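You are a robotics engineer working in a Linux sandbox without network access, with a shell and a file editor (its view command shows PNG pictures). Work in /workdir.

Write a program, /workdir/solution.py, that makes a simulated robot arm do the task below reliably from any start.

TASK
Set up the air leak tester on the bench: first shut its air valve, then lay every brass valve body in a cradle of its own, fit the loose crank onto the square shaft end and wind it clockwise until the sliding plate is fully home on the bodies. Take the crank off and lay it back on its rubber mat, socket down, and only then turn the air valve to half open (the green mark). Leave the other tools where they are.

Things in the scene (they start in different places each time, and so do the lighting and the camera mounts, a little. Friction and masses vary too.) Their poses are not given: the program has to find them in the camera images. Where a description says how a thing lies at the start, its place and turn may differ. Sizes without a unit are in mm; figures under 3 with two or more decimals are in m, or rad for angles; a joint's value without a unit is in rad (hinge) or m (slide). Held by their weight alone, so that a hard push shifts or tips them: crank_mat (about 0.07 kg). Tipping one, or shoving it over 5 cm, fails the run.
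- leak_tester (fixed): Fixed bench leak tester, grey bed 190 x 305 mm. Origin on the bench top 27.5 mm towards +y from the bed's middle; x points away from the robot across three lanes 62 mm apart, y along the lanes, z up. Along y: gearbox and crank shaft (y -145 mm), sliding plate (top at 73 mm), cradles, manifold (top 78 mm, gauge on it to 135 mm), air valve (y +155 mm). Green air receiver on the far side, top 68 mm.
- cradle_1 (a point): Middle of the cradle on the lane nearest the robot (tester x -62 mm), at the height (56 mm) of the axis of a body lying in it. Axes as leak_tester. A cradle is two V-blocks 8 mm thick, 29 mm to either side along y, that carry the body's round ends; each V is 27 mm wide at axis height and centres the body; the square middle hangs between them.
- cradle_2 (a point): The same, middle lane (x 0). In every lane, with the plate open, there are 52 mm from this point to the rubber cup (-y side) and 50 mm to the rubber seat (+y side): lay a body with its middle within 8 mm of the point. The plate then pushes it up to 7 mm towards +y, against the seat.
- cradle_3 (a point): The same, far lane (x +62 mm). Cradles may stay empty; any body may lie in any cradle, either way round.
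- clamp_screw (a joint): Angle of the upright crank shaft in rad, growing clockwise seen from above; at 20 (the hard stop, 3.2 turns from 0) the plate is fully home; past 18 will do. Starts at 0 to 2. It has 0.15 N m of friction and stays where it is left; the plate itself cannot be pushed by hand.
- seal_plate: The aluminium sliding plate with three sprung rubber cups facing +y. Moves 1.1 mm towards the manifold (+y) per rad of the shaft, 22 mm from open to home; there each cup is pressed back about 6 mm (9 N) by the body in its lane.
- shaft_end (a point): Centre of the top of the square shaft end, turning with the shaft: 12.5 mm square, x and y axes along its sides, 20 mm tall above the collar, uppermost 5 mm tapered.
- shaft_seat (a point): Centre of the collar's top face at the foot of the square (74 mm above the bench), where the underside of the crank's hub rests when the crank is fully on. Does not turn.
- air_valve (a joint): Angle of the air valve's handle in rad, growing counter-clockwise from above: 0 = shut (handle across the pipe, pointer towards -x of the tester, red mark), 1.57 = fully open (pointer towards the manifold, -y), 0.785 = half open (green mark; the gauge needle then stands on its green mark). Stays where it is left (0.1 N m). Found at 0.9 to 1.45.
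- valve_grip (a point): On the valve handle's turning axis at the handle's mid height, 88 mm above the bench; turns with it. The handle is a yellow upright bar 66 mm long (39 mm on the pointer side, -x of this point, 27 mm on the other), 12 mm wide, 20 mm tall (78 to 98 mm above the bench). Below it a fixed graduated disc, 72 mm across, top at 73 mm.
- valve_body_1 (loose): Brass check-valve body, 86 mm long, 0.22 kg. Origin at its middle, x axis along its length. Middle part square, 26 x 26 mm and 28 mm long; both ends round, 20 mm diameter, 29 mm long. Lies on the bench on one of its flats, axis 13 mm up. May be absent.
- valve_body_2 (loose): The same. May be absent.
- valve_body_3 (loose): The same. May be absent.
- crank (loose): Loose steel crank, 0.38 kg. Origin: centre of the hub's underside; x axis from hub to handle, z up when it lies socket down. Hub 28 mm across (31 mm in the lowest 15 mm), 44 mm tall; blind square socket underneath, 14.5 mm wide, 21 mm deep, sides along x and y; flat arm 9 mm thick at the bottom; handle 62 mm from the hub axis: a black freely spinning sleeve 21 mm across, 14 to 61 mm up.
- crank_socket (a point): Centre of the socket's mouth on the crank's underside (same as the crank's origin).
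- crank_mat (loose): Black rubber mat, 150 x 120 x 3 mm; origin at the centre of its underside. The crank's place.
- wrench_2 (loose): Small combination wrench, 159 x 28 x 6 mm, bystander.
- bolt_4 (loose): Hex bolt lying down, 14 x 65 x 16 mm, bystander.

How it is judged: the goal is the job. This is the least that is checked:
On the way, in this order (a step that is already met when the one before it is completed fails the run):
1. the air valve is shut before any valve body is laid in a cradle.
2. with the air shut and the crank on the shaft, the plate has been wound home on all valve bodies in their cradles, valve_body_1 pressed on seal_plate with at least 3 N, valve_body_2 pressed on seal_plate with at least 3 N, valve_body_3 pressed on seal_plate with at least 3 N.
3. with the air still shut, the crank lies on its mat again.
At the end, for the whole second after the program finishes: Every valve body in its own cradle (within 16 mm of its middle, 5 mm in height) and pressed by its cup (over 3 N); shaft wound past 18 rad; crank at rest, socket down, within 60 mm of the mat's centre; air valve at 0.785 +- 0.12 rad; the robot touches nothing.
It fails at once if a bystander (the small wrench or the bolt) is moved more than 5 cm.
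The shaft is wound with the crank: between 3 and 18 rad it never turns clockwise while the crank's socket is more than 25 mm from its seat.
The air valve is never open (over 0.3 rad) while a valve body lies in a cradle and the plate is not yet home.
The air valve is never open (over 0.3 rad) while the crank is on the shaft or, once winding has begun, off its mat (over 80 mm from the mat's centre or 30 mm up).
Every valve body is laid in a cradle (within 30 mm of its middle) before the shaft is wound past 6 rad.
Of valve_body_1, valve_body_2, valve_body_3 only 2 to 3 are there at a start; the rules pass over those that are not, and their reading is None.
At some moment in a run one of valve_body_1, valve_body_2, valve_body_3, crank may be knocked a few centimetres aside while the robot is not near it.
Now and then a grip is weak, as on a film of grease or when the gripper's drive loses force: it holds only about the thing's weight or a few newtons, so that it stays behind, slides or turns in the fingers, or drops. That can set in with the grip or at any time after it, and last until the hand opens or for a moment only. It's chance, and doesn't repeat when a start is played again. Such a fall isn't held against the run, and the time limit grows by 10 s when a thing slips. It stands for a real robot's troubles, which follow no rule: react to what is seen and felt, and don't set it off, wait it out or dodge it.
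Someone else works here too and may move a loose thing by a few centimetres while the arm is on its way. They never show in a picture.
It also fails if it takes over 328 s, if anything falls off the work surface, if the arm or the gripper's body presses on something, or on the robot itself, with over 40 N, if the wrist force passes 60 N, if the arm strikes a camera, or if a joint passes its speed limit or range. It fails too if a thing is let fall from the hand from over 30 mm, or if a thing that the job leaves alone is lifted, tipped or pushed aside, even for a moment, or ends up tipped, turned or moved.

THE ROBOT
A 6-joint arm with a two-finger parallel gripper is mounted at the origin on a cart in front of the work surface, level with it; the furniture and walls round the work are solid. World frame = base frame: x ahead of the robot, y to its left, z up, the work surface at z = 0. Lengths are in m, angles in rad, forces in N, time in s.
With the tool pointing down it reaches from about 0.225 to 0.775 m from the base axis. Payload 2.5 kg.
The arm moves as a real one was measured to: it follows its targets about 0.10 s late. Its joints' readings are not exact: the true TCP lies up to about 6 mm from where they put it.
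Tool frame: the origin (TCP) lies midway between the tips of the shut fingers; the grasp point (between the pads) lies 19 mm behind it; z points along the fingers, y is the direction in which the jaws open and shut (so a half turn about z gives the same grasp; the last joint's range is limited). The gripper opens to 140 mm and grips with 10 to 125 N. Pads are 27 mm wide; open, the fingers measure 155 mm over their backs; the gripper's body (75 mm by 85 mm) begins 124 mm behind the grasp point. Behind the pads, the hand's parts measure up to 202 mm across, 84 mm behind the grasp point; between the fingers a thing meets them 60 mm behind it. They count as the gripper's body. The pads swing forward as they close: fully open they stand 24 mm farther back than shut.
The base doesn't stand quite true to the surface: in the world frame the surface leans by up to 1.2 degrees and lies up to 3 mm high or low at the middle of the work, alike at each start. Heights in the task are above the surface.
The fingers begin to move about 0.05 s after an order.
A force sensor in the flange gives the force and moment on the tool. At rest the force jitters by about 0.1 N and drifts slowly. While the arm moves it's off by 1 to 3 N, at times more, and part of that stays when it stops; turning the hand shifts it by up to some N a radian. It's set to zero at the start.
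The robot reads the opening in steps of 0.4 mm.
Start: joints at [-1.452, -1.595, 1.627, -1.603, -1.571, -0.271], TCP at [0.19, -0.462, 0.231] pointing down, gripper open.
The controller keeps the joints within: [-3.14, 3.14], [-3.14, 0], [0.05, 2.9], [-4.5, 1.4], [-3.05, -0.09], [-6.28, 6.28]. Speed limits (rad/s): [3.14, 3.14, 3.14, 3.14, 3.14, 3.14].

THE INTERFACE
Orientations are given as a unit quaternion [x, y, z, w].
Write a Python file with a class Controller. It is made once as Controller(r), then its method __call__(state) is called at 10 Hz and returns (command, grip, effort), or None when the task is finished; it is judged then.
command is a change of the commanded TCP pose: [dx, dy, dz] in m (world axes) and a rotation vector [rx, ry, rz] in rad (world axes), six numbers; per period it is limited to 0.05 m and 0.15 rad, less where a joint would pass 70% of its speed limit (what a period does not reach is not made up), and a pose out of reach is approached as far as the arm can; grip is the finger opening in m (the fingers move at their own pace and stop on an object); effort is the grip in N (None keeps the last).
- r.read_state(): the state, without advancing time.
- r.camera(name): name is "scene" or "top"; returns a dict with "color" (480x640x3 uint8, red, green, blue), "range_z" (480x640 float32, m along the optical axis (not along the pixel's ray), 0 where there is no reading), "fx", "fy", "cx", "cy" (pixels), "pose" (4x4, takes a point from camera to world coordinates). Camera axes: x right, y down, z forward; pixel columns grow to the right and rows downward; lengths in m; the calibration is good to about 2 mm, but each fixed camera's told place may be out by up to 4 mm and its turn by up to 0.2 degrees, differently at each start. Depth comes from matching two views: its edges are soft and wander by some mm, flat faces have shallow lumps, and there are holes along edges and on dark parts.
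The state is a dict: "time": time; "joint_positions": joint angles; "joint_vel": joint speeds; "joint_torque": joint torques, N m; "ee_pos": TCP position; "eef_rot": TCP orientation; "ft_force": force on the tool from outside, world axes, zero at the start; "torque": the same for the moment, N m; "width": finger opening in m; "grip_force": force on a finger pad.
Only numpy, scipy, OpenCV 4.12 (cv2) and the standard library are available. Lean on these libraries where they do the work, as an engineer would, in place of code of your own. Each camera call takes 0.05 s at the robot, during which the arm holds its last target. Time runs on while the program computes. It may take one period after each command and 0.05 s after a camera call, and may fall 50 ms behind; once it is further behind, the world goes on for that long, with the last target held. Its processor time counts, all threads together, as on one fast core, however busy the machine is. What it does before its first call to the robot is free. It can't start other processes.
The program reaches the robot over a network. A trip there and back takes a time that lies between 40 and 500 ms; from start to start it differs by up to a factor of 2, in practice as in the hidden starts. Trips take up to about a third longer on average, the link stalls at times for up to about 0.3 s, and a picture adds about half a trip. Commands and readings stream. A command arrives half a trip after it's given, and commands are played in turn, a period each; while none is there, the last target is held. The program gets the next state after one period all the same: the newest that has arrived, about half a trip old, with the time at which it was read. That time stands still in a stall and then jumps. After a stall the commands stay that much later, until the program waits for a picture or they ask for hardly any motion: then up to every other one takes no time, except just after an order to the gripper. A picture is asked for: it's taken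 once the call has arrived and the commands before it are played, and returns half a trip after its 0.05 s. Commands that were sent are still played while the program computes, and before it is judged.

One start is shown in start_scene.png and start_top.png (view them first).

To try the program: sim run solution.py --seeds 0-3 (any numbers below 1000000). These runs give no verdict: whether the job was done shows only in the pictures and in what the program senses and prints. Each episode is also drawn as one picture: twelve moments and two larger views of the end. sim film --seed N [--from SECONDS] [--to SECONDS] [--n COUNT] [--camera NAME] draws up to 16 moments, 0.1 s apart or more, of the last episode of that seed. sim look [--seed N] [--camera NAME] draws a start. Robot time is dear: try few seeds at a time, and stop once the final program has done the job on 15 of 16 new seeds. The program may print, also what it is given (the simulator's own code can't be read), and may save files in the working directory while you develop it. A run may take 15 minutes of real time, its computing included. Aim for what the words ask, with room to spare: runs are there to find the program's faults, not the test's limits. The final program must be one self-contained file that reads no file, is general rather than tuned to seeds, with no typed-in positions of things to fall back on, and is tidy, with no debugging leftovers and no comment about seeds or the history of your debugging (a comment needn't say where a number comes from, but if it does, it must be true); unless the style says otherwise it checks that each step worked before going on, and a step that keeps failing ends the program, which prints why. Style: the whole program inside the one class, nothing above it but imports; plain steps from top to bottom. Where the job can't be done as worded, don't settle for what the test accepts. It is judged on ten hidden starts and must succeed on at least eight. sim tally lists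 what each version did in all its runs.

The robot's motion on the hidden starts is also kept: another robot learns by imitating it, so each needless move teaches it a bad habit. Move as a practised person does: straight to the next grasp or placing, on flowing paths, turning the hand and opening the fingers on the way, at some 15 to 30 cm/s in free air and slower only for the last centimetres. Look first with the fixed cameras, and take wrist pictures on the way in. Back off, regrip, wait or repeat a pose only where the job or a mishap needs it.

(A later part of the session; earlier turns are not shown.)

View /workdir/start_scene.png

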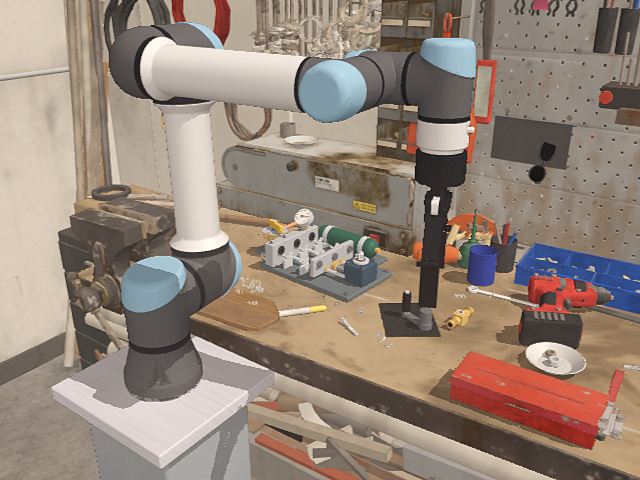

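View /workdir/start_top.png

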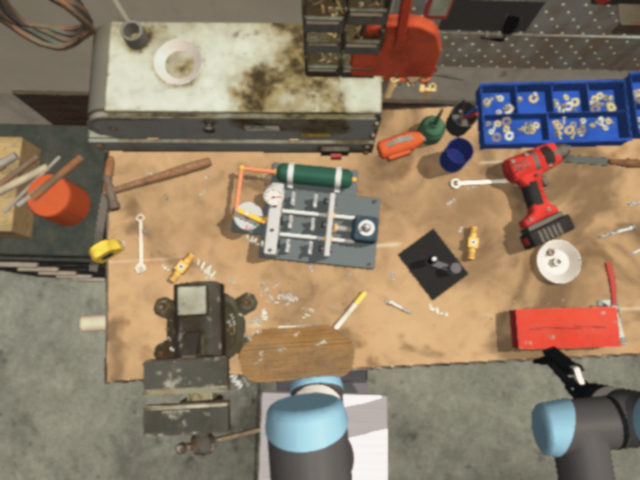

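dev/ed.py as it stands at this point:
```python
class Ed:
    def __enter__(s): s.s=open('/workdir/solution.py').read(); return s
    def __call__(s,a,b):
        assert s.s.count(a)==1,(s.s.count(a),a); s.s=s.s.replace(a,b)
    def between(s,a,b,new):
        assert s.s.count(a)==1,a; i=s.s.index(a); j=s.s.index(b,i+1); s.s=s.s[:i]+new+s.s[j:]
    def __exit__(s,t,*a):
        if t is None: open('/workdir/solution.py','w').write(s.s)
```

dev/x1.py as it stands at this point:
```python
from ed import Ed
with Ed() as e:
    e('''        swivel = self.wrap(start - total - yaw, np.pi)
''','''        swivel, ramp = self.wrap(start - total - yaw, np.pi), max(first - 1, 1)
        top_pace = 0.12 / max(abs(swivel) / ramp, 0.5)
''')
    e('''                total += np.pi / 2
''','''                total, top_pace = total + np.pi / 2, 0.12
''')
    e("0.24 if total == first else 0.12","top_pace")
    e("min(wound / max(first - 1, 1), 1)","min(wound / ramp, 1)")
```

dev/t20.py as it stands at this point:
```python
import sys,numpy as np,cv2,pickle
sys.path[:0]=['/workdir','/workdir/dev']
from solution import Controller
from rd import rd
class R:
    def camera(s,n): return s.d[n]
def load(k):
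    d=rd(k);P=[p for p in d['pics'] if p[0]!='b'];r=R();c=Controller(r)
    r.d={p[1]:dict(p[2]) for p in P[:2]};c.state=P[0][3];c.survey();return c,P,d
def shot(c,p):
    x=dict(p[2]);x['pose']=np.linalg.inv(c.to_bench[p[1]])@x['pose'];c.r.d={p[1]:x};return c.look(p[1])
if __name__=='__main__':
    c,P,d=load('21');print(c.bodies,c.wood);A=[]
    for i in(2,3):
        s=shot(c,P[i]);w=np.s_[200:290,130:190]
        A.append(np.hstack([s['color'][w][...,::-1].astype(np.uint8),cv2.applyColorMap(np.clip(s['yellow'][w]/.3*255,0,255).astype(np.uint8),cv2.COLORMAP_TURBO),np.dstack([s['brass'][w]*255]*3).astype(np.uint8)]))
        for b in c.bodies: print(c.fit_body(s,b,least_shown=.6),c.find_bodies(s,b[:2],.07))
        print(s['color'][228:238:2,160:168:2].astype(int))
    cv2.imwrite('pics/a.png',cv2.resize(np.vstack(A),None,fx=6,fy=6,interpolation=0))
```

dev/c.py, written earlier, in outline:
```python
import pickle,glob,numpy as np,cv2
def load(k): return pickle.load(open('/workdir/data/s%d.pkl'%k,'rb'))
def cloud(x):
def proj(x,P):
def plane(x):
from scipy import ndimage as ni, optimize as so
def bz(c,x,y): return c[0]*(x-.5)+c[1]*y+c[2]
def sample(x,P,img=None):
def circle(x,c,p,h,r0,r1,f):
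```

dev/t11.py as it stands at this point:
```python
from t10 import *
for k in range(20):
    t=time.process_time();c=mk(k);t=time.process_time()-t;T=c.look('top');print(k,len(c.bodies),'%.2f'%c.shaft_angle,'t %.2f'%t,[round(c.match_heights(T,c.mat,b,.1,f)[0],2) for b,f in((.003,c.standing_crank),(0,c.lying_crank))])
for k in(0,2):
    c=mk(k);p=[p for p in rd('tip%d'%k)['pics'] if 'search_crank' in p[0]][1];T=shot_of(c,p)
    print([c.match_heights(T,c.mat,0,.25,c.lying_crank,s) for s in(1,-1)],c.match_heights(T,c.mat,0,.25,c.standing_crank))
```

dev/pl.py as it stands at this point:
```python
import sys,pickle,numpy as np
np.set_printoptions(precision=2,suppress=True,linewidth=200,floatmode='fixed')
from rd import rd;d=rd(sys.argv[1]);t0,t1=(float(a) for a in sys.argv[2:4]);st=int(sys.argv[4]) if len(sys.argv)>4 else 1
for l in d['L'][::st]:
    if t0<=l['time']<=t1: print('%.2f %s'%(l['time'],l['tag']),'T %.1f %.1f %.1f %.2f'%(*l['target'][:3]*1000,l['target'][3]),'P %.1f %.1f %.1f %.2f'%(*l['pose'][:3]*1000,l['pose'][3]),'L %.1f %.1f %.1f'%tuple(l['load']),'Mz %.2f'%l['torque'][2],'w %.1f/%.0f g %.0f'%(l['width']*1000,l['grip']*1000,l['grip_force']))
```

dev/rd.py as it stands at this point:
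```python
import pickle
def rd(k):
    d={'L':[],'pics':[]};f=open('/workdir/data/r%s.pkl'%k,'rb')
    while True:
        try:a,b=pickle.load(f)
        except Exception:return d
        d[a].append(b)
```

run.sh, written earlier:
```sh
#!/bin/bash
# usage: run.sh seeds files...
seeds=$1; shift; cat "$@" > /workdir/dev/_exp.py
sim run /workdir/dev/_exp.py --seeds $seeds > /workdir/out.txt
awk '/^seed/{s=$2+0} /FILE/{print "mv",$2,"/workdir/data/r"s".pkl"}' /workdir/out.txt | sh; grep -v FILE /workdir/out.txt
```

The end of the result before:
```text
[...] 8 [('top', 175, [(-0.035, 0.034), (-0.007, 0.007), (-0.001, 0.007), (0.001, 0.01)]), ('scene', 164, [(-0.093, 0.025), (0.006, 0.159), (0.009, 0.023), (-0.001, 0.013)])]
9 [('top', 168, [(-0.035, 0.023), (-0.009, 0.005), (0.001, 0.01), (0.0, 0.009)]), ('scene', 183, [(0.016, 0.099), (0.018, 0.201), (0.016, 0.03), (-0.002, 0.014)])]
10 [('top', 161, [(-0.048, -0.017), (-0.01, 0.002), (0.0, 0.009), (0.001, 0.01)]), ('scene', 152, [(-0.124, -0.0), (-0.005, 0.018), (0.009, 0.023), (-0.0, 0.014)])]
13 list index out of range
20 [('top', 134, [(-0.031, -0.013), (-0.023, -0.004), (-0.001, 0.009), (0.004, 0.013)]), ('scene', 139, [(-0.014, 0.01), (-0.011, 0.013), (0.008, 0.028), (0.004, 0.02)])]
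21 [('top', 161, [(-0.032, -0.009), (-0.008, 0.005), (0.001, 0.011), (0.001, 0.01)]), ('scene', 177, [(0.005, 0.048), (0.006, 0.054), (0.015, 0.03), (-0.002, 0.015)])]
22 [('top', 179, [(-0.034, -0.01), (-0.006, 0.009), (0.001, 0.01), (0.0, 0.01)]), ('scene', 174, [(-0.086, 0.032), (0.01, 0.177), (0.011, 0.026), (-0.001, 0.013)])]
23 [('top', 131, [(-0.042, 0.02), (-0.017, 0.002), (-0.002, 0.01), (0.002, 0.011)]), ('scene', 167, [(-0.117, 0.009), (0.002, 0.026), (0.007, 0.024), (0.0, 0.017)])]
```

```bash
cd /workdir; cp solution.py dev/old_sol.py; cd dev; cat > x1.py <<'EOF'
from ed import Ed
with Ed() as e:
    e('''(red - green) / (red + 20)])
''','''(red - green) / (red + 20), green])
''')
    e('''        shot["yellow"], redder = cv2.split(tint - self.wood[name])
''','''        shot["yellow"], redder, lighter = cv2.split(tint - self.wood[name])
        if name == "top":
            # What lies in the arm's shadow looks bluer.
            shot["yellow"] += 0.05 * np.clip(-lighter / (0.3 * self.wood[name][2]), 0, 1)
''')
EOF
python3 x1.py; cd ..; cat > dev/t22.py <<'EOF'
import t20,glob,re,numpy as np,old_sol,solution,pickle
from c import load as L0
np.set_printoptions(precision=3,suppress=True)
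def run(C,k):
    t20.Controller=C
    c,P,d=t20.load(k);out=[]
    for p in P:
        if p[1]=='top': out.append((p[0],c.find_bodies(t20.shot(c,p),c.origin,.7)))
    return c,out
for k in sorted(int(re.findall(r'r(\d+)\.pkl',f)[0]) for f in glob.glob('data/r[0-9]*.pkl')):
    if k==13:continue
    (c0,a),(c1,b)=run(old_sol.Controller,k),run(solution.Controller,k)
    print(k,[len(x[1]) for x in a],[len(x[1]) for x in b],'%.2f %.2f'%(c0.valve_angle,c1.valve_angle),(c0.ground!=c1.ground).sum(),max(min(np.linalg.norm((x-y)[:2]) for y in c1.bodies) for x in c0.bodies).round(4))
    for (t,x),(_,y) in zip(a,b):
        if len(x)!=len(y): print('    ',t,np.array(x)[:,:3] if x else x,'\n ->',np.array(y)[:,:3] if y else y)
EOF
python3 dev/t22.py; python3 dev/t11.py 2>&1 | head -20
```

```text
0 [2] [2] 1.11 1.11 791 0.0008
1 [3, 2, 2, 2, 2, 3] [3, 2, 2, 2, 2, 3] 1.13 1.13 853 0.0007
2 [3] [3] 1.29 1.29 705 0.0008
3 [2, 0, 0, 1] [2, 0, 0, 1] 1.13 1.13 656 0.0006
4 [2, 2, 0, 1] [2, 2, 0, 1] 1.10 1.10 538 0.0006
5 [2] [2] 1.09 1.09 499 0.0007
6 [3] [3] 1.23 1.23 689 0.0009
7 [3, 1, 3] [3, 1, 3] 1.37 1.37 582 0.0014
8 [2, 2, 2, 1] [2, 2, 2, 1] 1.11 1.11 473 0.0007
9 [2, 2, 2, 2] [2, 2, 2, 2] 1.38 1.37 636 0.001
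10 [2, 2, 2] [2, 2, 2] 0.96 0.96 958 0.0004
20 [2, 2, 0, 2] [2, 2, 0, 2] 0.93 0.93 1513 0.0013
21 [2, 1, 2, 1, 2, 2, 2, 2, 0, 1] [2, 2, 2, 1, 2, 2, 2, 2, 0, 1] 1.43 1.41 799 0.0014
     pick_body/travel/move [[0.443 0.432 0.013]] 
 -> [[0.443 0.431 0.013]
 [0.566 0.443 0.013]]
22 [2, 2, 0, 1] [2, 2, 0, 1] 1.44 1.44 541 0.0008
23 [3, 2, 3, 3, 0, 2] [3, 2, 3, 3, 0, 2] 1.37 1.37 975 0.0012
0 2 0.61 t 0.49 [np.float32(0.83), np.float32(0.54)]
1 3 0.33 t 0.42 [np.float32(0.87), np.float32(0.57)]
2 3 1.08 t 0.49 [np.float32(0.9), np.float32(0.49)]
3 2 0.27 t 0.49 [np.float32(0.85), np.float32(0.56)]
4 2 1.31 t 0.34 [np.float32(0.87), np.float32(0.58)]
5 2 0.00 t 0.33 [np.float32(0.84), np.float32(0.45)]
6 3 2.00 t 0.38 [np.float32(0.82), np.float32(0.5)]
7 3 0.69 t 0.42 [np.float32(0.89), np.float32(0.58)]
8 2 2.00 t 0.36 [np.float32(0.87), np.float32(0.59)]
9 2 1.53 t 0.37 [np.float32(0.85), np.float32(0.51)]
10 2 0.61 t 0.35 [np.float32(0.89), np.float32(0.52)]
11 3 0.29 t 0.54 [np.float32(0.85), np.float32(0.53)]
12 3 0.43 t 0.48 [np.float32(0.83), np.float32(0.58)]
13 2 0.00 t 0.48 [np.float32(0.86), np.float32(0.53)]
14 3 1.17 t 0.65 [np.float32(0.9), np.float32(0.5)]
15 2 1.68 t 0.50 [np.float32(0.88), np.float32(0.52)]
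16 2 1.10 t 0.53 [np.float32(0.88), np.float32(0.55)]
17 3 0.81 t 0.70 [np.float32(0.91), np.float32(0.54)]
18 2 1.91 t 0.53 [np.float32(0.84), np.float32(0.54)]
19 2 0.72 t 0.53 [np.float32(0.84), np.float32(0.62)]
```

```bash
cd /workdir/dev; cat > x1.py <<'EOF'
from ed import Ed
with Ed() as e:
    e('"yellow") < -0.08)','"yellow") < -0.07)')
    e("self.held = self.next_grip = None","self.held = self.just_seen = self.next_grip = None")
    e("body = min(loose, key=self.pick_cost)","body = min(loose, key=lambda body: (body is not self.just_seen, self.pick_cost(body)))")
    e('''        camera = "scene" if self.in_scene_view(body[:3]) else "top"
        yield from self.travel(self.hover(grasp, 0.075) if camera == "scene" else self.viewpoint(body[:2], 0.043, yaw=grasp[3]))
        if not self.update_body(self.look(camera), body, 0.07):
            yield from self.search_body(body)

''','''        if body is not self.just_seen:
            camera = "scene" if self.in_scene_view(body[:3]) else "top"
            stop = self.hover(grasp, 0.075) if camera == "scene" else self.viewpoint(body[:2], 0.036, yaw=grasp[3])
            yield from self.travel(stop)
            if not self.update_body(self.look(camera), body, 0.07):
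                yield from self.search_body(body)
        self.just_seen = None

''')
    e('''            if not self.update_body(self.look("scene"), thing, 0.1):
                yield from self.search_body(thing)
''','''            if not (self.in_scene_view(thing[:3]) and self.update_body(self.look("scene"), thing, 0.1)):
                yield from self.search_body(thing)
            self.just_seen = thing
''')
EOF
python3 x1.py; cat > e6.py <<'EOF'

class Controller(Controller):
    def carry_crank(s,*a,**k):
        if not getattr(s,'once',0):
            s.once=1
            yield from s.move([s.target+.02*s.UP]); yield from s.settle()
            s.grip=.0275; yield from s.send(s.target); s.grip=0.
            yield from s.send(s.target)
        yield from super().carry_crank(*a,**k)
EOF
cd ..; dev/run.sh 20 solution.py dev/log.py dev/e6.py
```

```text
seed 20: ran (87.38 s, 0.43 s of it while the program computed)
  peaks (forces smoothed over 0.04 s; joint_speed as a share of its limit): {'wrist_N': 28.6, 'joint_speed': 0.41}; upsets: ['valve_body_1 was moved 26 mm at 3.7 s']
  printed:
      valve 0.94
      9.1 top sees False [0.534 0.394 0.013] [0. 0. 0.]
      10.2 top sees True [0.513 0.41  0.013] [-22.  16.   0.]
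      14.8 held [ 0. -1.  1.  0.  0.] 0.98
      18.5 scene sees True [ 0.588 -0.404  0.013] [0. 0. 0.]
      22.9 held [-0. -3.  1.  0. -8.] 0.98
      26.1 cradle [  5.   6.  -2. -38. -21.] 0.96
      26.1 handle [1, 1, 933]
      31.8 handle [3, -5, 935]
    31.8 s: the crank has slipped in the fingers
      41.4 cradle [  6.   6.  -3. -24. -16.] 0.96
      41.4 handle [1, 1, 861]
      45.0 handle [2, -1, 897]
      insert 9.6s [-2.0e-01  8.0e-01 -4.3e+01  7.8e+02  0.0e+00] est 1.71
      54.6 handle [1, 2, 894]
      wound from 2.51 to 21.87 [0.  0.6]
    70.5 s: the thing in the fingers was lost
      71.3 handle [-14, -2, 917]
      77.8 handle [5, -2, 872]
      valve 0.77
    Done: bodies clamped, crank on its mat, air half open.
seed 20 drawn, picture: /workdir/pics/film_60_20.png
1 run
20 valve_body_1 3.7 [0.51 0.16 0.13] [([0.53, 0.39], 0.261), ([0.59, -0.4], 0.586), ([0.37, -0.29], 0.493)]
```

```bash
cd /workdir; python3 dev/pl.py 20 31.5 42 4 | cut -c1-200; python3 dev/pl.py 20 69 78 2 | cut -c1-200; cd dev; python3 - <<'EOF'
from rd import rd
import cv2,numpy as np
d=rd('20');P=[p for p in d['pics'] if p[0]!='b']
cv2.imwrite('/workdir/pics/p.png',np.hstack([cv2.resize(P[i][2]['color'][60:340,60:360],None,fx=2,fy=2,interpolation=cv2.INTER_CUBIC) for i in (0,2,3)])[...,::-1])
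for p in P[2:]:print(p[0],p[1],p[4].round(3))
EOF
```

View /workdir/pics/p.png

```text
32.06 free_hand/travel/move T 538.3 -77.2 150.4 -0.13 P 544.0 -67.4 139.6 -0.13 L -0.1 -0.0 0.0 Mz -0.04 w 25.3/0 g 42
32.47 free_hand/travel/move T 489.2 -157.5 140.0 -0.13 P 526.3 -96.8 152.6 -0.13 L 0.3 0.4 0.6 Mz -0.04 w 25.3/0 g 42
32.86 free_hand/travel/move T 437.3 -242.3 98.5 -0.13 P 474.7 -181.4 128.1 -0.13 L -0.0 -0.0 -0.0 Mz -0.03 w 25.3/0 g 42
33.27 free_hand/travel/move T 414.3 -279.8 68.5 -0.13 P 426.9 -259.0 89.3 -0.13 L -0.0 -0.2 0.6 Mz -0.03 w 25.3/0 g 42
33.67 free_hand/lower/settle T 413.0 -282.0 59.0 -0.13 P 413.2 -281.0 62.1 -0.13 L -0.1 -0.1 0.5 Mz -0.03 w 25.3/0 g 42
34.07 free_hand/lower T 413.0 -282.0 54.1 -0.13 P 412.8 -281.7 56.6 -0.13 L 0.1 0.1 0.3 Mz -0.03 w 25.3/0 g 42
34.46 free_hand/lower T 413.0 -282.0 51.2 -0.13 P 412.8 -281.8 53.7 -0.13 L 0.1 0.0 0.1 Mz -0.03 w 25.3/0 g 42
34.87 free_hand/lower T 413.0 -282.0 47.7 -0.13 P 412.8 -281.8 50.2 -0.13 L 0.0 0.1 0.6 Mz -0.04 w 25.3/0 g 42
35.26 free_hand/lower T 413.0 -282.0 43.9 -0.13 P 412.8 -281.8 46.4 -0.13 L 0.0 0.1 0.2 Mz -0.04 w 25.3/0 g 42
35.67 free_hand/lower T 413.0 -282.0 41.5 -0.13 P 412.8 -281.8 44.0 -0.13 L 0.1 0.1 0.4 Mz -0.03 w 25.3/0 g 42
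36.07 free_hand/lower T 413.0 -282.0 38.3 -0.13 P 412.8 -281.8 40.8 -0.13 L 0.1 0.1 0.2 Mz -0.05 w 25.3/0 g 42
36.47 free_hand/lower T 413.0 -282.0 35.0 -0.13 P 412.8 -281.8 37.5 -0.13 L 0.1 0.0 0.1 Mz -0.05 w 25.3/0 g 42
36.87 free_hand/lower T 413.0 -282.0 31.7 -0.13 P 412.8 -281.8 34.2 -0.13 L 0.1 0.1 0.6 Mz -0.05 w 25.3/0 g 42
37.26 free_hand/lower T 413.0 -282.0 28.4 -0.13 P 412.8 -281.8 30.9 -0.13 L 0.1 0.1 0.3 Mz -0.05 w 25.3/0 g 42
37.66 free_hand/lower T 413.0 -282.0 25.6 -0.13 P 413.3 -282.0 28.1 -0.13 L 2.6 0.6 5.4 Mz -0.10 w 25.3/0 g 42
38.07 free_hand/move T 413.0 -282.0 31.3 -0.13 P 413.7 -282.1 27.3 -0.13 L 2.7 1.0 7.1 Mz -0.12 w 25.3/39 g 42
38.47 free_hand/move T 413.0 -282.0 81.1 -0.13 P 412.9 -281.8 37.7 -0.13 L -0.0 0.1 2.3 Mz -0.05 w 39.3/39 g 0
38.86 search_crank/travel/move T 413.6 -286.1 97.3 -0.13 P 413.1 -282.1 85.1 -0.13 L -0.0 0.1 4.2 Mz -0.05 w 39.3/39 g 0
39.27 search_crank/travel/move T 424.3 -360.6 93.3 -0.13 P 414.7 -292.9 97.0 -0.13 L -0.2 0.6 4.2 Mz -0.06 w 39.3/39 g 0
39.67 search_crank/travel/move T 431.7 -411.7 90.5 -0.13 P 426.0 -371.6 92.7 -0.13 L -0.0 -0.3 4.1 Mz -0.04 w 39.3/39 g 0
40.38 pick_crank/travel/move T 431.3 -406.2 93.5 -0.14 P 433.0 -420.7 90.0 -0.13 L -0.0 0.1 4.1 Mz -0.05 w 39.3/39 g 0
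40.79 pick_crank/travel/move T 421.7 -323.5 113.9 -0.15 P 429.0 -386.1 98.4 -0.14 L -0.0 -0.2 4.8 Mz -0.05 w 49.9/50 g 0
41.18 pick_crank/travel/move T 417.2 -285.3 123.2 -0.15 P 420.2 -309.9 117.4 -0.15 L -0.1 0.2 3.9 Mz -0.06 w 49.9/50 g 0
41.78 reach_crank/travel/move T 416.9 -282.2 90.2 -0.15 P 417.0 -282.3 123.0 -0.15 L -0.0 0.1 4.3 Mz -0.02 w 49.9/50 g 0
69.00 pick_crank/settle T 544.1 -66.1 95.0 0.33 P 543.4 -66.3 95.0 0.33 L 0.2 0.1 0.3 Mz -0.11 w 49.9/50 g 0
69.19 pick_crank/close T 544.1 -66.1 95.0 0.33 P 544.1 -66.1 95.0 0.33 L -0.0 -0.1 -0.0 Mz -0.10 w 49.9/0 g 0
69.39 pick_crank/close T 544.1 -66.1 95.0 0.33 P 544.4 -66.6 95.3 0.33 L -0.8 -2.7 3.5 Mz -0.08 w 25.3/0 g 42
69.59 pick_crank T 544.3 -66.5 97.8 0.33 P 544.4 -66.6 95.4 0.33 L 0.5 -2.4 2.5 Mz -0.09 w 25.3/0 g 41
69.79 pick_crank T 544.3 -66.7 104.9 0.33 P 544.2 -66.6 95.7 0.33 L 0.3 -1.9 -2.8 Mz -0.10 w 25.3/0 g 41
70.00 pick_crank T 544.1 -66.7 113.0 0.33 P 544.1 -66.7 100.4 0.33 L -0.3 -0.9 -3.6 Mz -0.10 w 25.3/0 g 37
70.20 pick_crank T 544.1 -66.7 118.3 0.33 P 544.0 -66.7 108.3 0.33 L 0.1 -0.4 -3.4 Mz -0.09 w 25.3/0 g 30
70.40 carry_crank/travel/move T 542.9 -68.7 122.7 0.33 P 544.0 -66.7 115.4 0.33 L 0.2 -0.2 -2.6 Mz -0.10 w 23.8/0 g 34
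70.60 free_hand/release T 542.9 -68.7 122.7 0.33 P 543.9 -66.9 119.2 0.33 L 0.0 0.1 -1.3 Mz -0.09 w 0.0/36 g 0
70.79 free_hand/move T 542.9 -68.7 137.0 0.33 P 543.0 -68.7 122.7 0.33 L -0.0 0.0 -0.9 Mz -0.08 w 26.5/36 g 0
70.99 free_hand/move T 542.9 -68.7 156.1 0.33 P 542.7 -68.6 126.2 0.33 L -0.0 0.0 -1.8 Mz -0.11 w 35.9/36 g 0
71.19 free_hand/move T 542.9 -68.7 165.0 0.33 P 542.9 -68.7 145.3 0.33 L 0.0 0.0 -0.5 Mz -0.10 w 35.9/36 g 0
71.62 search_crank/travel/move T 536.6 -81.0 158.4 0.33 P 542.9 -68.7 165.0 0.33 L -0.0 0.0 -0.9 Mz -0.10 w 35.9/36 g 0
71.83 search_crank/travel/move T 519.7 -114.2 140.4 0.33 P 539.9 -74.6 161.8 0.33 L 0.1 0.2 0.5 Mz -0.11 w 35.9/36 g 0
72.03 search_crank/travel/move T 498.0 -156.7 117.4 0.33 P 527.5 -99.5 148.5 0.33 L 0.1 0.1 -0.1 Mz -0.09 w 35.9/36 g 0
72.22 search_crank/travel/move T 484.0 -184.3 102.5 0.33 P 507.8 -138.3 127.5 0.33 L 0.0 -0.1 -1.1 Mz -0.10 w 35.9/36 g 0
72.42 search_crank/travel/move T 476.1 -199.8 94.1 0.33 P 489.1 -174.3 107.9 0.33 L -0.1 -0.1 -0.4 Mz -0.10 w 35.9/36 g 0
72.62 search_crank/travel/move T 472.2 -207.4 90.0 0.33 P 478.9 -194.2 97.1 0.33 L -0.0 -0.1 -0.9 Mz -0.11 w 35.9/36 g 0
73.03 reach_crank/travel/move T 476.6 -198.5 101.7 0.35 P 472.2 -207.3 90.0 0.33 L 0.0 0.0 -0.6 Mz -0.10 w 35.9/36 g 0
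73.22 reach_crank/travel/move T 488.1 -174.8 132.7 0.39 P 474.2 -203.0 95.5 0.34 L -0.0 -0.1 -1.5 Mz -0.10 w 35.9/50 g 0
73.42 reach_crank/travel/move T 506.5 -137.3 160.3 0.46 P 483.0 -185.4 118.7 0.37 L -0.1 -0.2 -1.5 Mz -0.10 w 49.9/50 g 0
73.62 reach_crank/travel/move T 528.8 -91.9 160.9 0.54 P 498.1 -155.8 151.2 0.43 L -0.1 -0.3 0.7 Mz -0.11 w 49.9/50 g 0
73.83 reach_crank/travel/move T 542.5 -64.0 139.2 0.59 P 520.1 -110.5 160.9 0.51 L 0.0 -0.1 0.9 Mz -0.13 w 49.9/50 g 0
74.03 reach_crank/travel/move T 542.7 -63.4 113.1 0.59 P 539.4 -71.4 151.9 0.58 L 0.3 0.4 0.7 Mz -0.14 w 49.9/50 g 0
74.22 reach_crank/travel/move T 542.7 -63.4 98.5 0.59 P 542.6 -63.5 122.4 0.59 L 0.0 -0.1 -0.0 Mz -0.14 w 49.9/50 g 0
74.42 pick_crank/settle T 542.7 -63.4 95.0 0.59 P 542.7 -63.4 104.3 0.59 L -0.0 -0.1 0.0 Mz -0.15 w 49.9/50 g 0
74.62 pick_crank/close T 542.7 -63.4 95.0 0.59 P 542.6 -63.3 95.3 0.59 L 0.0 0.0 0.0 Mz -0.13 w 49.9/0 g 0
74.83 pick_crank/close T 542.7 -63.4 95.0 0.59 P 542.7 -63.4 95.0 0.59 L -0.0 -0.0 0.1 Mz -0.13 w 38.2/0 g 0
74.99 pick_crank T 543.5 -64.5 95.7 0.59 P 544.0 -65.2 96.1 0.59 L 6.5 -10.7 4.7 Mz -0.11 w 25.3/0 g 42
75.22 pick_crank T 544.1 -65.4 101.0 0.59 P 544.0 -65.2 96.1 0.59 L 6.4 -10.7 4.8 Mz -0.11 w 25.3/0 g 42
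75.42 pick_crank T 544.2 -65.7 109.1 0.59 P 544.0 -65.6 96.6 0.59 L 4.9 -6.9 -5.8 Mz -0.14 w 25.3/0 g 41
75.62 pick_crank T 544.2 -65.9 116.2 0.59 P 544.1 -65.9 101.6 0.59 L 2.3 -3.4 -5.0 Mz -0.14 w 25.3/0 g 41
75.82 pick_crank T 544.1 -66.0 119.0 0.59 P 544.1 -65.9 109.2 0.59 L 1.1 -1.5 -4.5 Mz -0.13 w 25.3/0 g 41
76.02 carry_crank/travel/move T 538.9 -74.7 129.8 0.59 P 544.0 -65.9 115.9 0.59 L 0.2 0.1 -3.9 Mz -0.15 w 25.3/0 g 41
76.22 carry_crank/travel/move T 518.1 -108.9 133.1 0.60 P 543.5 -66.3 119.4 0.59 L 0.2 0.2 -4.9 Mz -0.14 w 25.3/0 g 41
76.42 carry_crank/travel/move T 491.3 -153.1 120.9 0.60 P 537.1 -77.3 129.3 0.59 L 0.5 0.7 -3.8 Mz -0.14 w 25.3/0 g 41
76.62 carry_crank/travel/move T 465.6 -195.4 100.6 0.60 P 515.3 -113.7 131.7 0.60 L 0.3 0.3 -4.0 Mz -0.13 w 25.3/0 g 41
76.83 carry_crank/travel/move T 440.7 -236.3 81.0 0.61 P 489.0 -157.2 118.5 0.60 L 0.2 0.1 -2.3 Mz -0.12 w 25.3/0 g 41
77.02 carry_crank/travel/move T 424.7 -262.7 67.8 0.61 P 464.2 -197.7 99.2 0.60 L 0.2 0.1 -4.2 Mz -0.14 w 25.3/0 g 41
77.22 carry_crank/travel/move T 416.5 -276.3 57.7 0.61 P 439.2 -238.6 79.4 0.60 L 0.0 -0.1 -4.4 Mz -0.14 w 25.3/0 g 41
77.42 carry_crank/travel/move T 413.0 -282.0 51.0 0.61 P 424.3 -262.9 67.0 0.61 L 0.0 -0.1 -3.9 Mz -0.13 w 25.3/0 g 41
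77.62 carry_crank/carry_crank/settle T 413.0 -282.0 51.0 0.61 P 416.0 -276.6 56.6 0.61 L 0.1 -0.0 -3.6 Mz -0.14 w 25.3/0 g 41
77.83 lay_crank/move T 413.0 -282.0 47.6 0.61 P 412.9 -281.4 50.9 0.61 L -0.0 0.0 0.0 Mz -0.12 w 25.3/0 g 41
pick_body/travel/move top [ 0.437  0.417  0.117 -2.657  0.   ]
search_body/travel/move top [ 0.373  0.414  0.149 -2.657  0.   ]
lay_body/settle scene [ 0.481  0.096  0.08  -1.561  0.   ]
pick_body/travel/move scene [ 0.588 -0.404  0.083 -2.872  0.   ]
lay_body/settle scene [ 0.543  0.097  0.08  -1.561  0.   ]
pick_crank/travel/move scene [ 0.37  -0.292  0.124 -2.266  0.   ]
carry_crank/carry_crank/settle scene [ 0.544 -0.067  0.14  -0.134  0.   ]
search_crank/travel/move top [ 0.433 -0.421  0.09  -0.134  0.   ]
pick_crank/travel/move scene [ 0.417 -0.282  0.124 -0.153  0.   ]
carry_crank/carry_crank/settle scene [ 0.544 -0.067  0.14  -0.134  0.   ]
fit_crank/push_home/push_home scene [ 0.544 -0.067  0.097  0.646  0.   ]
free_hand/move scene [ 0.543 -0.069  0.165  0.334  0.   ]
search_crank/travel/move top [ 0.472 -0.207  0.09   0.334  0.   ]
carry_crank/carry_crank/settle scene [ 0.413 -0.282  0.051  0.608  0.   ]
take_valve/settle top [0.541 0.232 0.08  0.03  0.   ]
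travel/move top [0.458 0.297 0.16  0.795 0.   ]
```

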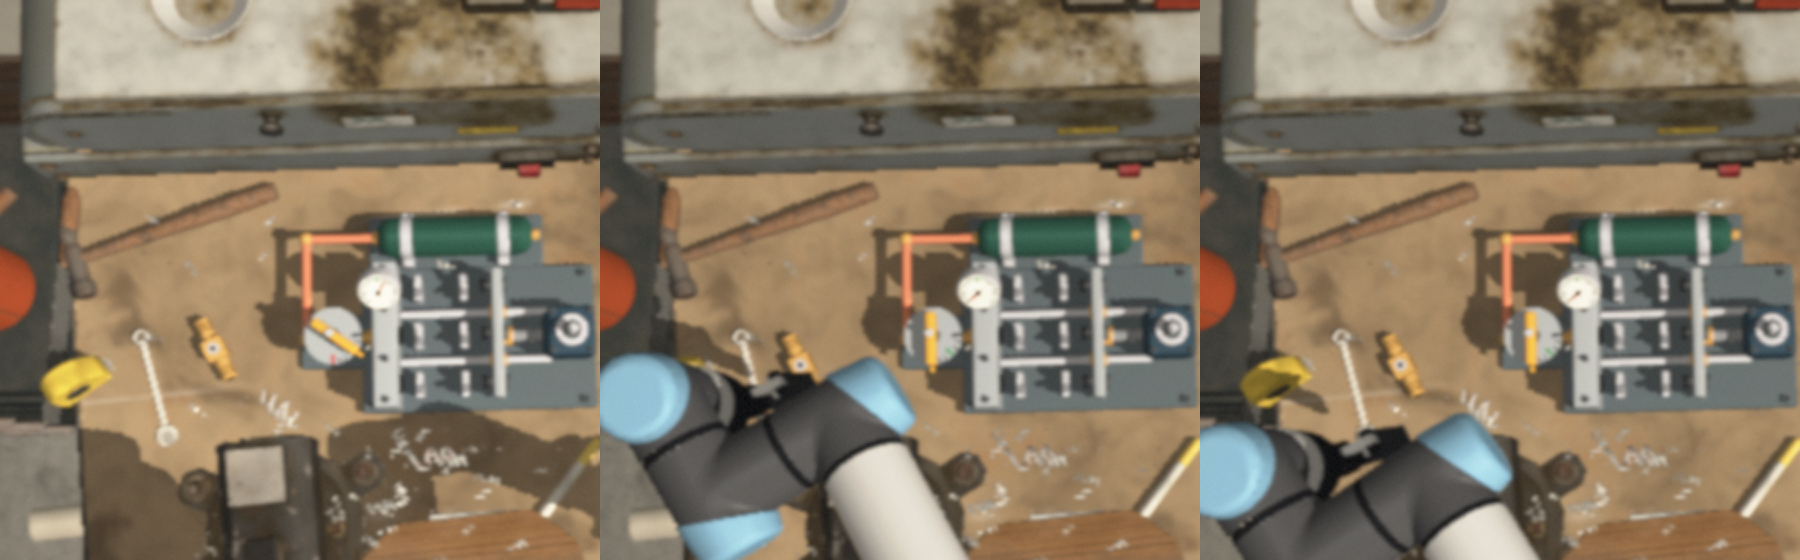

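```bash
cd /workdir; awk 'length>126{print FNR": "$0}' solution.py; python3 -m pyflakes solution.py 2>&1 | head; for n in $(grep -oP '(?<=def )\w+' solution.py); do c=$(grep -c "\b$n\b" solution.py); [ $c -lt 2 ] && echo unused $n; done
```

```text
329:         return np.array([*(crank[:2] + radius * self.unit(crank[3])), crank[2] + self.CRANK_GRIP, self.nearest_yaw(crank[3]), 0])
573:         yield from self.move([[*self.target[:2], max(self.target[2], 0.095, min(self.target[2] + 0.07, 0.165)), *self.target[3:]]])
590:         cost[(x < 0.35) | (np.hypot(x, y) > 0.7) | (y > self.origin[1]) | (np.linalg.norm(self.cells - self.mat, axis=2) < 0.13)] = np.inf
682:             if self.next_grip is not None and np.linalg.norm((target - start)[:2]) > min(0.015, np.linalg.norm((points[-1] - start)[:2]) / 2):
741:                 heights[near] = np.maximum(heights[near], (body[2] + 0.013) * (self.axis_distance(self.cells[near], body) < 0.013))
753:         reach = 0.08 if self.held is not None and self.held is self.crank else max(0.05, (self.next_grip or self.grip) / 2 + 0.015)
775:         return bool((self.at(np.where(self.pipe, 0.054, self.ground), rays[..., :2]) < rays[..., 2]).all()) and point[2] < 0.02
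912:         heights = np.max([0.044 * (hub < 0.015), 0.058 * (handle < 0.012), 0.009 * (abs(y) < 0.01) * (abs(x - 0.031) < 0.031)], 0)
917:         heights = np.max([0.03 * (abs(x - 0.022) < 0.022) * (abs(y) < 0.0135), 0.024 * (abs(x - 0.0045) < 0.005) * (abs(y - 0.036) < 0.036),
932:             return 1 - misfit / (model ** 2).sum(), self.MAP_CORNER + self.MAP_CELL * (np.array([i + a, j + b]) - n + 34), heading
949:         core, rim, beyond = [self.sample(shot, hubs[:, None] + radius * rays, base + 0.044) for radius in (0.008, 0.012, 0.016)]
973:         points = points[(np.linalg.norm(points[:, :2] - near, axis=1) < radius + 0.05) & (points[:, 2] > 0.004) & (points[:, 2] < 0.12)]
1011:         rays = np.dstack([(columns - shot["cx"]) / shot["fx"], (rows - shot["cy"]) / shot["fy"], np.ones(rows.shape)]) @ shot["pose"][:3, :3].T
1037:         freedom = np.array([[*along, 0, 0, 0], [0, 0, 1, 0, 0], [0, 0, 0, 0, 25], [-along[1], along[0], 0, 0, 0], [0, 0, 0, 25, 0]]) / 1000
unused __init__
unused __call__
```

```bash
cd /workdir/dev; cat > x1.py <<'EOF'
from ed import Ed
with Ed() as e:
    e('''        return np.array([*(crank[:2] + radius * self.unit(crank[3])), crank[2] + self.CRANK_GRIP, self.nearest_yaw(crank[3]), 0])
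''','''        spot = crank[:2] + radius * self.unit(crank[3])
        return np.array([*spot, crank[2] + self.CRANK_GRIP, self.nearest_yaw(crank[3]), 0])
''')
    e('''        yield from self.move([[*self.target[:2], max(self.target[2], 0.095, min(self.target[2] + 0.07, 0.165)), *self.target[3:]]])
''','''        clear = max(self.target[2], np.clip(self.target[2] + 0.07, 0.095, 0.165))
        yield from self.move([[*self.target[:2], clear, *self.target[3:]]])
''')
    e('''        cost[(x < 0.35) | (np.hypot(x, y) > 0.7) | (y > self.origin[1]) | (np.linalg.norm(self.cells - self.mat, axis=2) < 0.13)] = np.inf
''','''        by_the_mat = np.linalg.norm(self.cells - self.mat, axis=2) < 0.13
        cost[(x < 0.35) | (np.hypot(x, y) > 0.7) | (y > self.origin[1]) | by_the_mat] = np.inf
''')
    e('''        start, force = self.target, self.state["ft_force"]
''','''        start, force = self.target, self.state["ft_force"]
        under_way = min(0.015, np.linalg.norm((points[-1] - start)[:2]) / 2)
''')
    e("> min(0.015, np.linalg.norm((points[-1] - start)[:2]) / 2):","> under_way:")
    e('''                heights[near] = np.maximum(heights[near], (body[2] + 0.013) * (self.axis_distance(self.cells[near], body) < 0.013))
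''','''                inside = self.axis_distance(self.cells[near], body) < 0.013
                heights[near] = np.maximum(heights[near], (body[2] + 0.013) * inside)
''')
    e('''        reach = 0.08 if self.held is not None and self.held is self.crank else max(0.05, (self.next_grip or self.grip) / 2 + 0.015)
''','''        with_crank = self.held is not None and self.held is self.crank
        reach = 0.08 if with_crank else max(0.05, (self.next_grip or self.grip) / 2 + 0.015)
''')
    e('''        return bool((self.at(np.where(self.pipe, 0.054, self.ground), rays[..., :2]) < rays[..., 2]).all()) and point[2] < 0.02
''','''        heights = self.at(np.where(self.pipe, 0.054, self.ground), rays[..., :2])
        return bool(point[2] < 0.02 and (heights < rays[..., 2]).all())
''')
    e('''0.058 * (handle < 0.012), 0.009 * (abs''','''0.058 * (handle < 0.012),
                          0.009 * (abs''')
    e('''(abs(y) < 0.0135), 0.024 *''','''(abs(y) < 0.0135),
                          0.024 *''')
    e('''            return 1 - misfit / (model ** 2).sum(), self.MAP_CORNER + self.MAP_CELL * (np.array([i + a, j + b]) - n + 34), heading
''','''            place = self.MAP_CORNER + self.MAP_CELL * (np.array([i + a, j + b]) - n + 34)
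            return 1 - misfit / (model ** 2).sum(), place, heading
''')
    e('''radius * rays, base + 0.044) for radius''','''radius * rays, base + 0.044)
                             for radius''')
    e('''        points = points[(np.linalg.norm(points[:, :2] - near, axis=1) < radius + 0.05) & (points[:, 2] > 0.004) & (points[:, 2] < 0.12)]
''','''        points = points[(np.linalg.norm(points[:, :2] - near, axis=1) < radius + 0.05) & (abs(points[:, 2] - 0.062) < 0.058)]
''')
    e('''np.ones(rows.shape)]) @ shot["pose"][:3, :3].T
        rays /= np.linalg.norm(rays, axis=2, keepdims=True)
''','''np.ones(rows.shape)])
        rays = rays / np.linalg.norm(rays, axis=2, keepdims=True) @ shot["pose"][:3, :3].T
''')
    e('''        freedom = np.array([[*along, 0, 0, 0], [0, 0, 1, 0, 0], [0, 0, 0, 0, 25], [-along[1]''','''        # The ways it may be off: lengthwise, up, tilted, sideways, turned.
        freedom = np.array([[*along, 0, 0, 0], [0, 0, 1, 0, 0], [0, 0, 0, 0, 25],
                            [-along[1]''')
    e("""        self.steps = self.job()
""","""        self.state, self.steps = None, self.job()
""")
EOF
python3 x1.py; cd ..; python3 dev/t11.py | head -3; dev/run.sh 100-103 solution.py dev/log.py
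```

```text
0 2 0.61 t 0.68 [np.float32(0.83), np.float32(0.54)]
1 3 0.33 t 0.76 [np.float32(0.87), np.float32(0.57)]
2 3 1.08 t 0.79 [np.float32(0.9), np.float32(0.49)]
seed 100: ran (75.19 s, 0.53 s of it while the program computed)
  peaks (forces smoothed over 0.04 s; joint_speed as a share of its limit): {'wrist_N': 23.73, 'joint_speed': 0.39}; upsets: ['crank knocked at 7.9 s']
  printed:
      valve 1.22
      8.9 scene sees True [0.585 0.237 0.013] [0. 0. 0.]
      13.3 held [-0. -3.  0.  0. 13.] 0.98
      16.3 scene sees True [ 0.51  -0.335  0.013] [0. 0. 0.]
    18.4 s: the thing in the fingers was lost
      19.4 scene sees True [ 0.509 -0.333  0.013] [ -4. -11.   0.]
      23.6 held [-0. -2. -0.  0. 13.] 0.97
      26.4 top sees True [0.546 0.391 0.013] [0. 0. 0.]
    29.1 s: the thing in the fingers was lost
      31.5 top sees True [0.549 0.386 0.013] [-1. 12.  0.]
      36.6 held [ 0. -2. -0.  0. 17.] 0.99
      40.2 handle [-6, 16, 1006]
      45.7 handle [1, -2, 1063]
      insert 4.6s [ -1.   -0.5 -43.    0.    0. ] est 2.0
      50.3 handle [1, 0, 1028]
      wound from 2.00 to 20.33 [-0.1  0.7]
      65.8 handle [-1, -5, 1125]
      valve 0.76
    Done: bodies clamped, crank on its mat, air half open.
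seed 101: ran (77.33 s, 0.38 s of it while the program computed)
  peaks (forces smoothed over 0.04 s; joint_speed as a share of its limit): {'wrist_N': 13.87, 'joint_speed': 0.37}; upsets: ['valve_body_1 knocked at 29.4 s']
  printed:
      valve 1.39
      9.6 top sees True [0.537 0.315 0.013] [0. 0. 0.]
      14.2 held [  0.  -1.  -1.   0. -26.] 0.98
      17.5 scene sees True [ 0.511 -0.332  0.013] [0. 0. 0.]
    20.1 s: the thing in the fingers was lost
      21.1 scene sees True [ 0.522 -0.284  0.013] [ -4. -10.   0.]
      25.8 held [ -0.   0.  -1.   0. -23.] 0.99
      29.4 top sees True [0.502 0.37  0.013] [-0.  0.  0.]
      34.9 held [ 0.  0. -1.  0. -2.] 0.99
      38.9 handle [1, -1, 1117]
      43.7 handle [1, -1, 1204]
      insert 6.3s [  -0.5   -0.4  -43.  -250.     0. ] est 0.08
      50.0 handle [0, 1, 1108]
      wound from 0.33 to 20.31 [0.7 0.6]
      67.3 handle [0, -5, 1085]
      valve 0.75
    Done: bodies clamped, crank on its mat, air half open.
seed 102: ran (67.53 s, 0.39 s of it while the program computed)
  peaks (forces smoothed over 0.04 s; joint_speed as a share of its limit): {'wrist_N': 24.2, 'joint_speed': 0.37}; upsets: ['valve_body_3 knocked at 13.3 s', 'valve_body_1 was moved 26 mm at 24.1 s']
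  printed:
      valve 1.13
      10.1 top sees True [0.574 0.444 0.013] [-0.  0.  0.]
      14.1 held [-0. -3.  0.  0. 12.] 0.99
      17.0 top sees True [0.539 0.442 0.013] [33. 26.  0.]
      21.2 held [  0.  -3.   0.   0. -13.] 0.98
      25.1 scene sees True [ 0.505 -0.409  0.013] [-23.  11.   0.]
      30.0 held [ 0. -2. -1.  0. 17.] 0.99
      33.8 handle [2, 1, 996]
      37.6 handle [1, -1, 913]
      insert 4.9s [ -1.1  -0.9 -43.   -0.    0. ] est 1.11
      42.5 handle [0, 2, 973]
      wound from 1.11 to 20.31 [-0.2  0.5]
      58.0 handle [0, -3, 1048]
      valve 0.77
    Done: bodies clamped, crank on its mat, air half open.
seed 103: ran (70.56 s, 0.39 s of it while the program computed)
  peaks (forces smoothed over 0.04 s; joint_speed as a share of its limit): {'wrist_N': 25.61, 'joint_speed': 0.39}; upsets: ['valve_body_1 was moved 18 mm at 15.6 s', 'valve_body_3 knocked at 24.2 s']
  printed:
      valve 0.95
      9.2 scene sees True [0.555 0.292 0.013] [0. 0. 0.]
      13.1 held [ 0. -0. -0.  0.  6.] 0.99
      17.0 scene sees True [ 0.607 -0.395  0.013] [ -1. -18.   0.]
      21.9 held [ 0. -1. -0.  0. -7.] 0.98
      24.7 top sees True [0.549 0.386 0.013] [-0.  1.  0.]
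      29.6 held [ 0.  0. -2.  0. 15.] 0.99
      33.1 handle [1, 0, 940]
      36.9 handle [2, -3, 789]
      insert 7.4s [-1.0e-01 -7.0e-01 -4.3e+01  2.5e+02  0.0e+00] est 2.0
      44.3 handle [2, 1, 837]
      wound from 1.75 to 20.32 [0.9 0.7]
      60.4 handle [1, -4, 847]
      valve 0.77
    Done: bodies clamped, crank on its mat, air half open.
seed 100 drawn, picture: /workdir/pics/film_64_100.png
seed 101 drawn, picture: /workdir/pics/film_64_101.png
seed 102 drawn, picture: /workdir/pics/film_64_102.png
seed 103 drawn, picture: /workdir/pics/film_64_103.png
4 run
102 valve_body_1 24.1 [ 0.55 -0.2   0.1 ] [([0.57, 0.44], 0.645), ([0.51, 0.42], 0.619), ([0.53, -0.42], 0.243), ([0.45, -0.24], 0.151)]
103 valve_body_1 15.6 [ 0.55 -0.14  0.11] [([0.55, 0.29], 0.447), ([0.61, -0.38], 0.26), ([0.55, 0.39], 0.539), ([0.46, -0.32], 0.231)]
```

View /workdir/pics/film_64_101.png

View /workdir/pics/film_64_103.png

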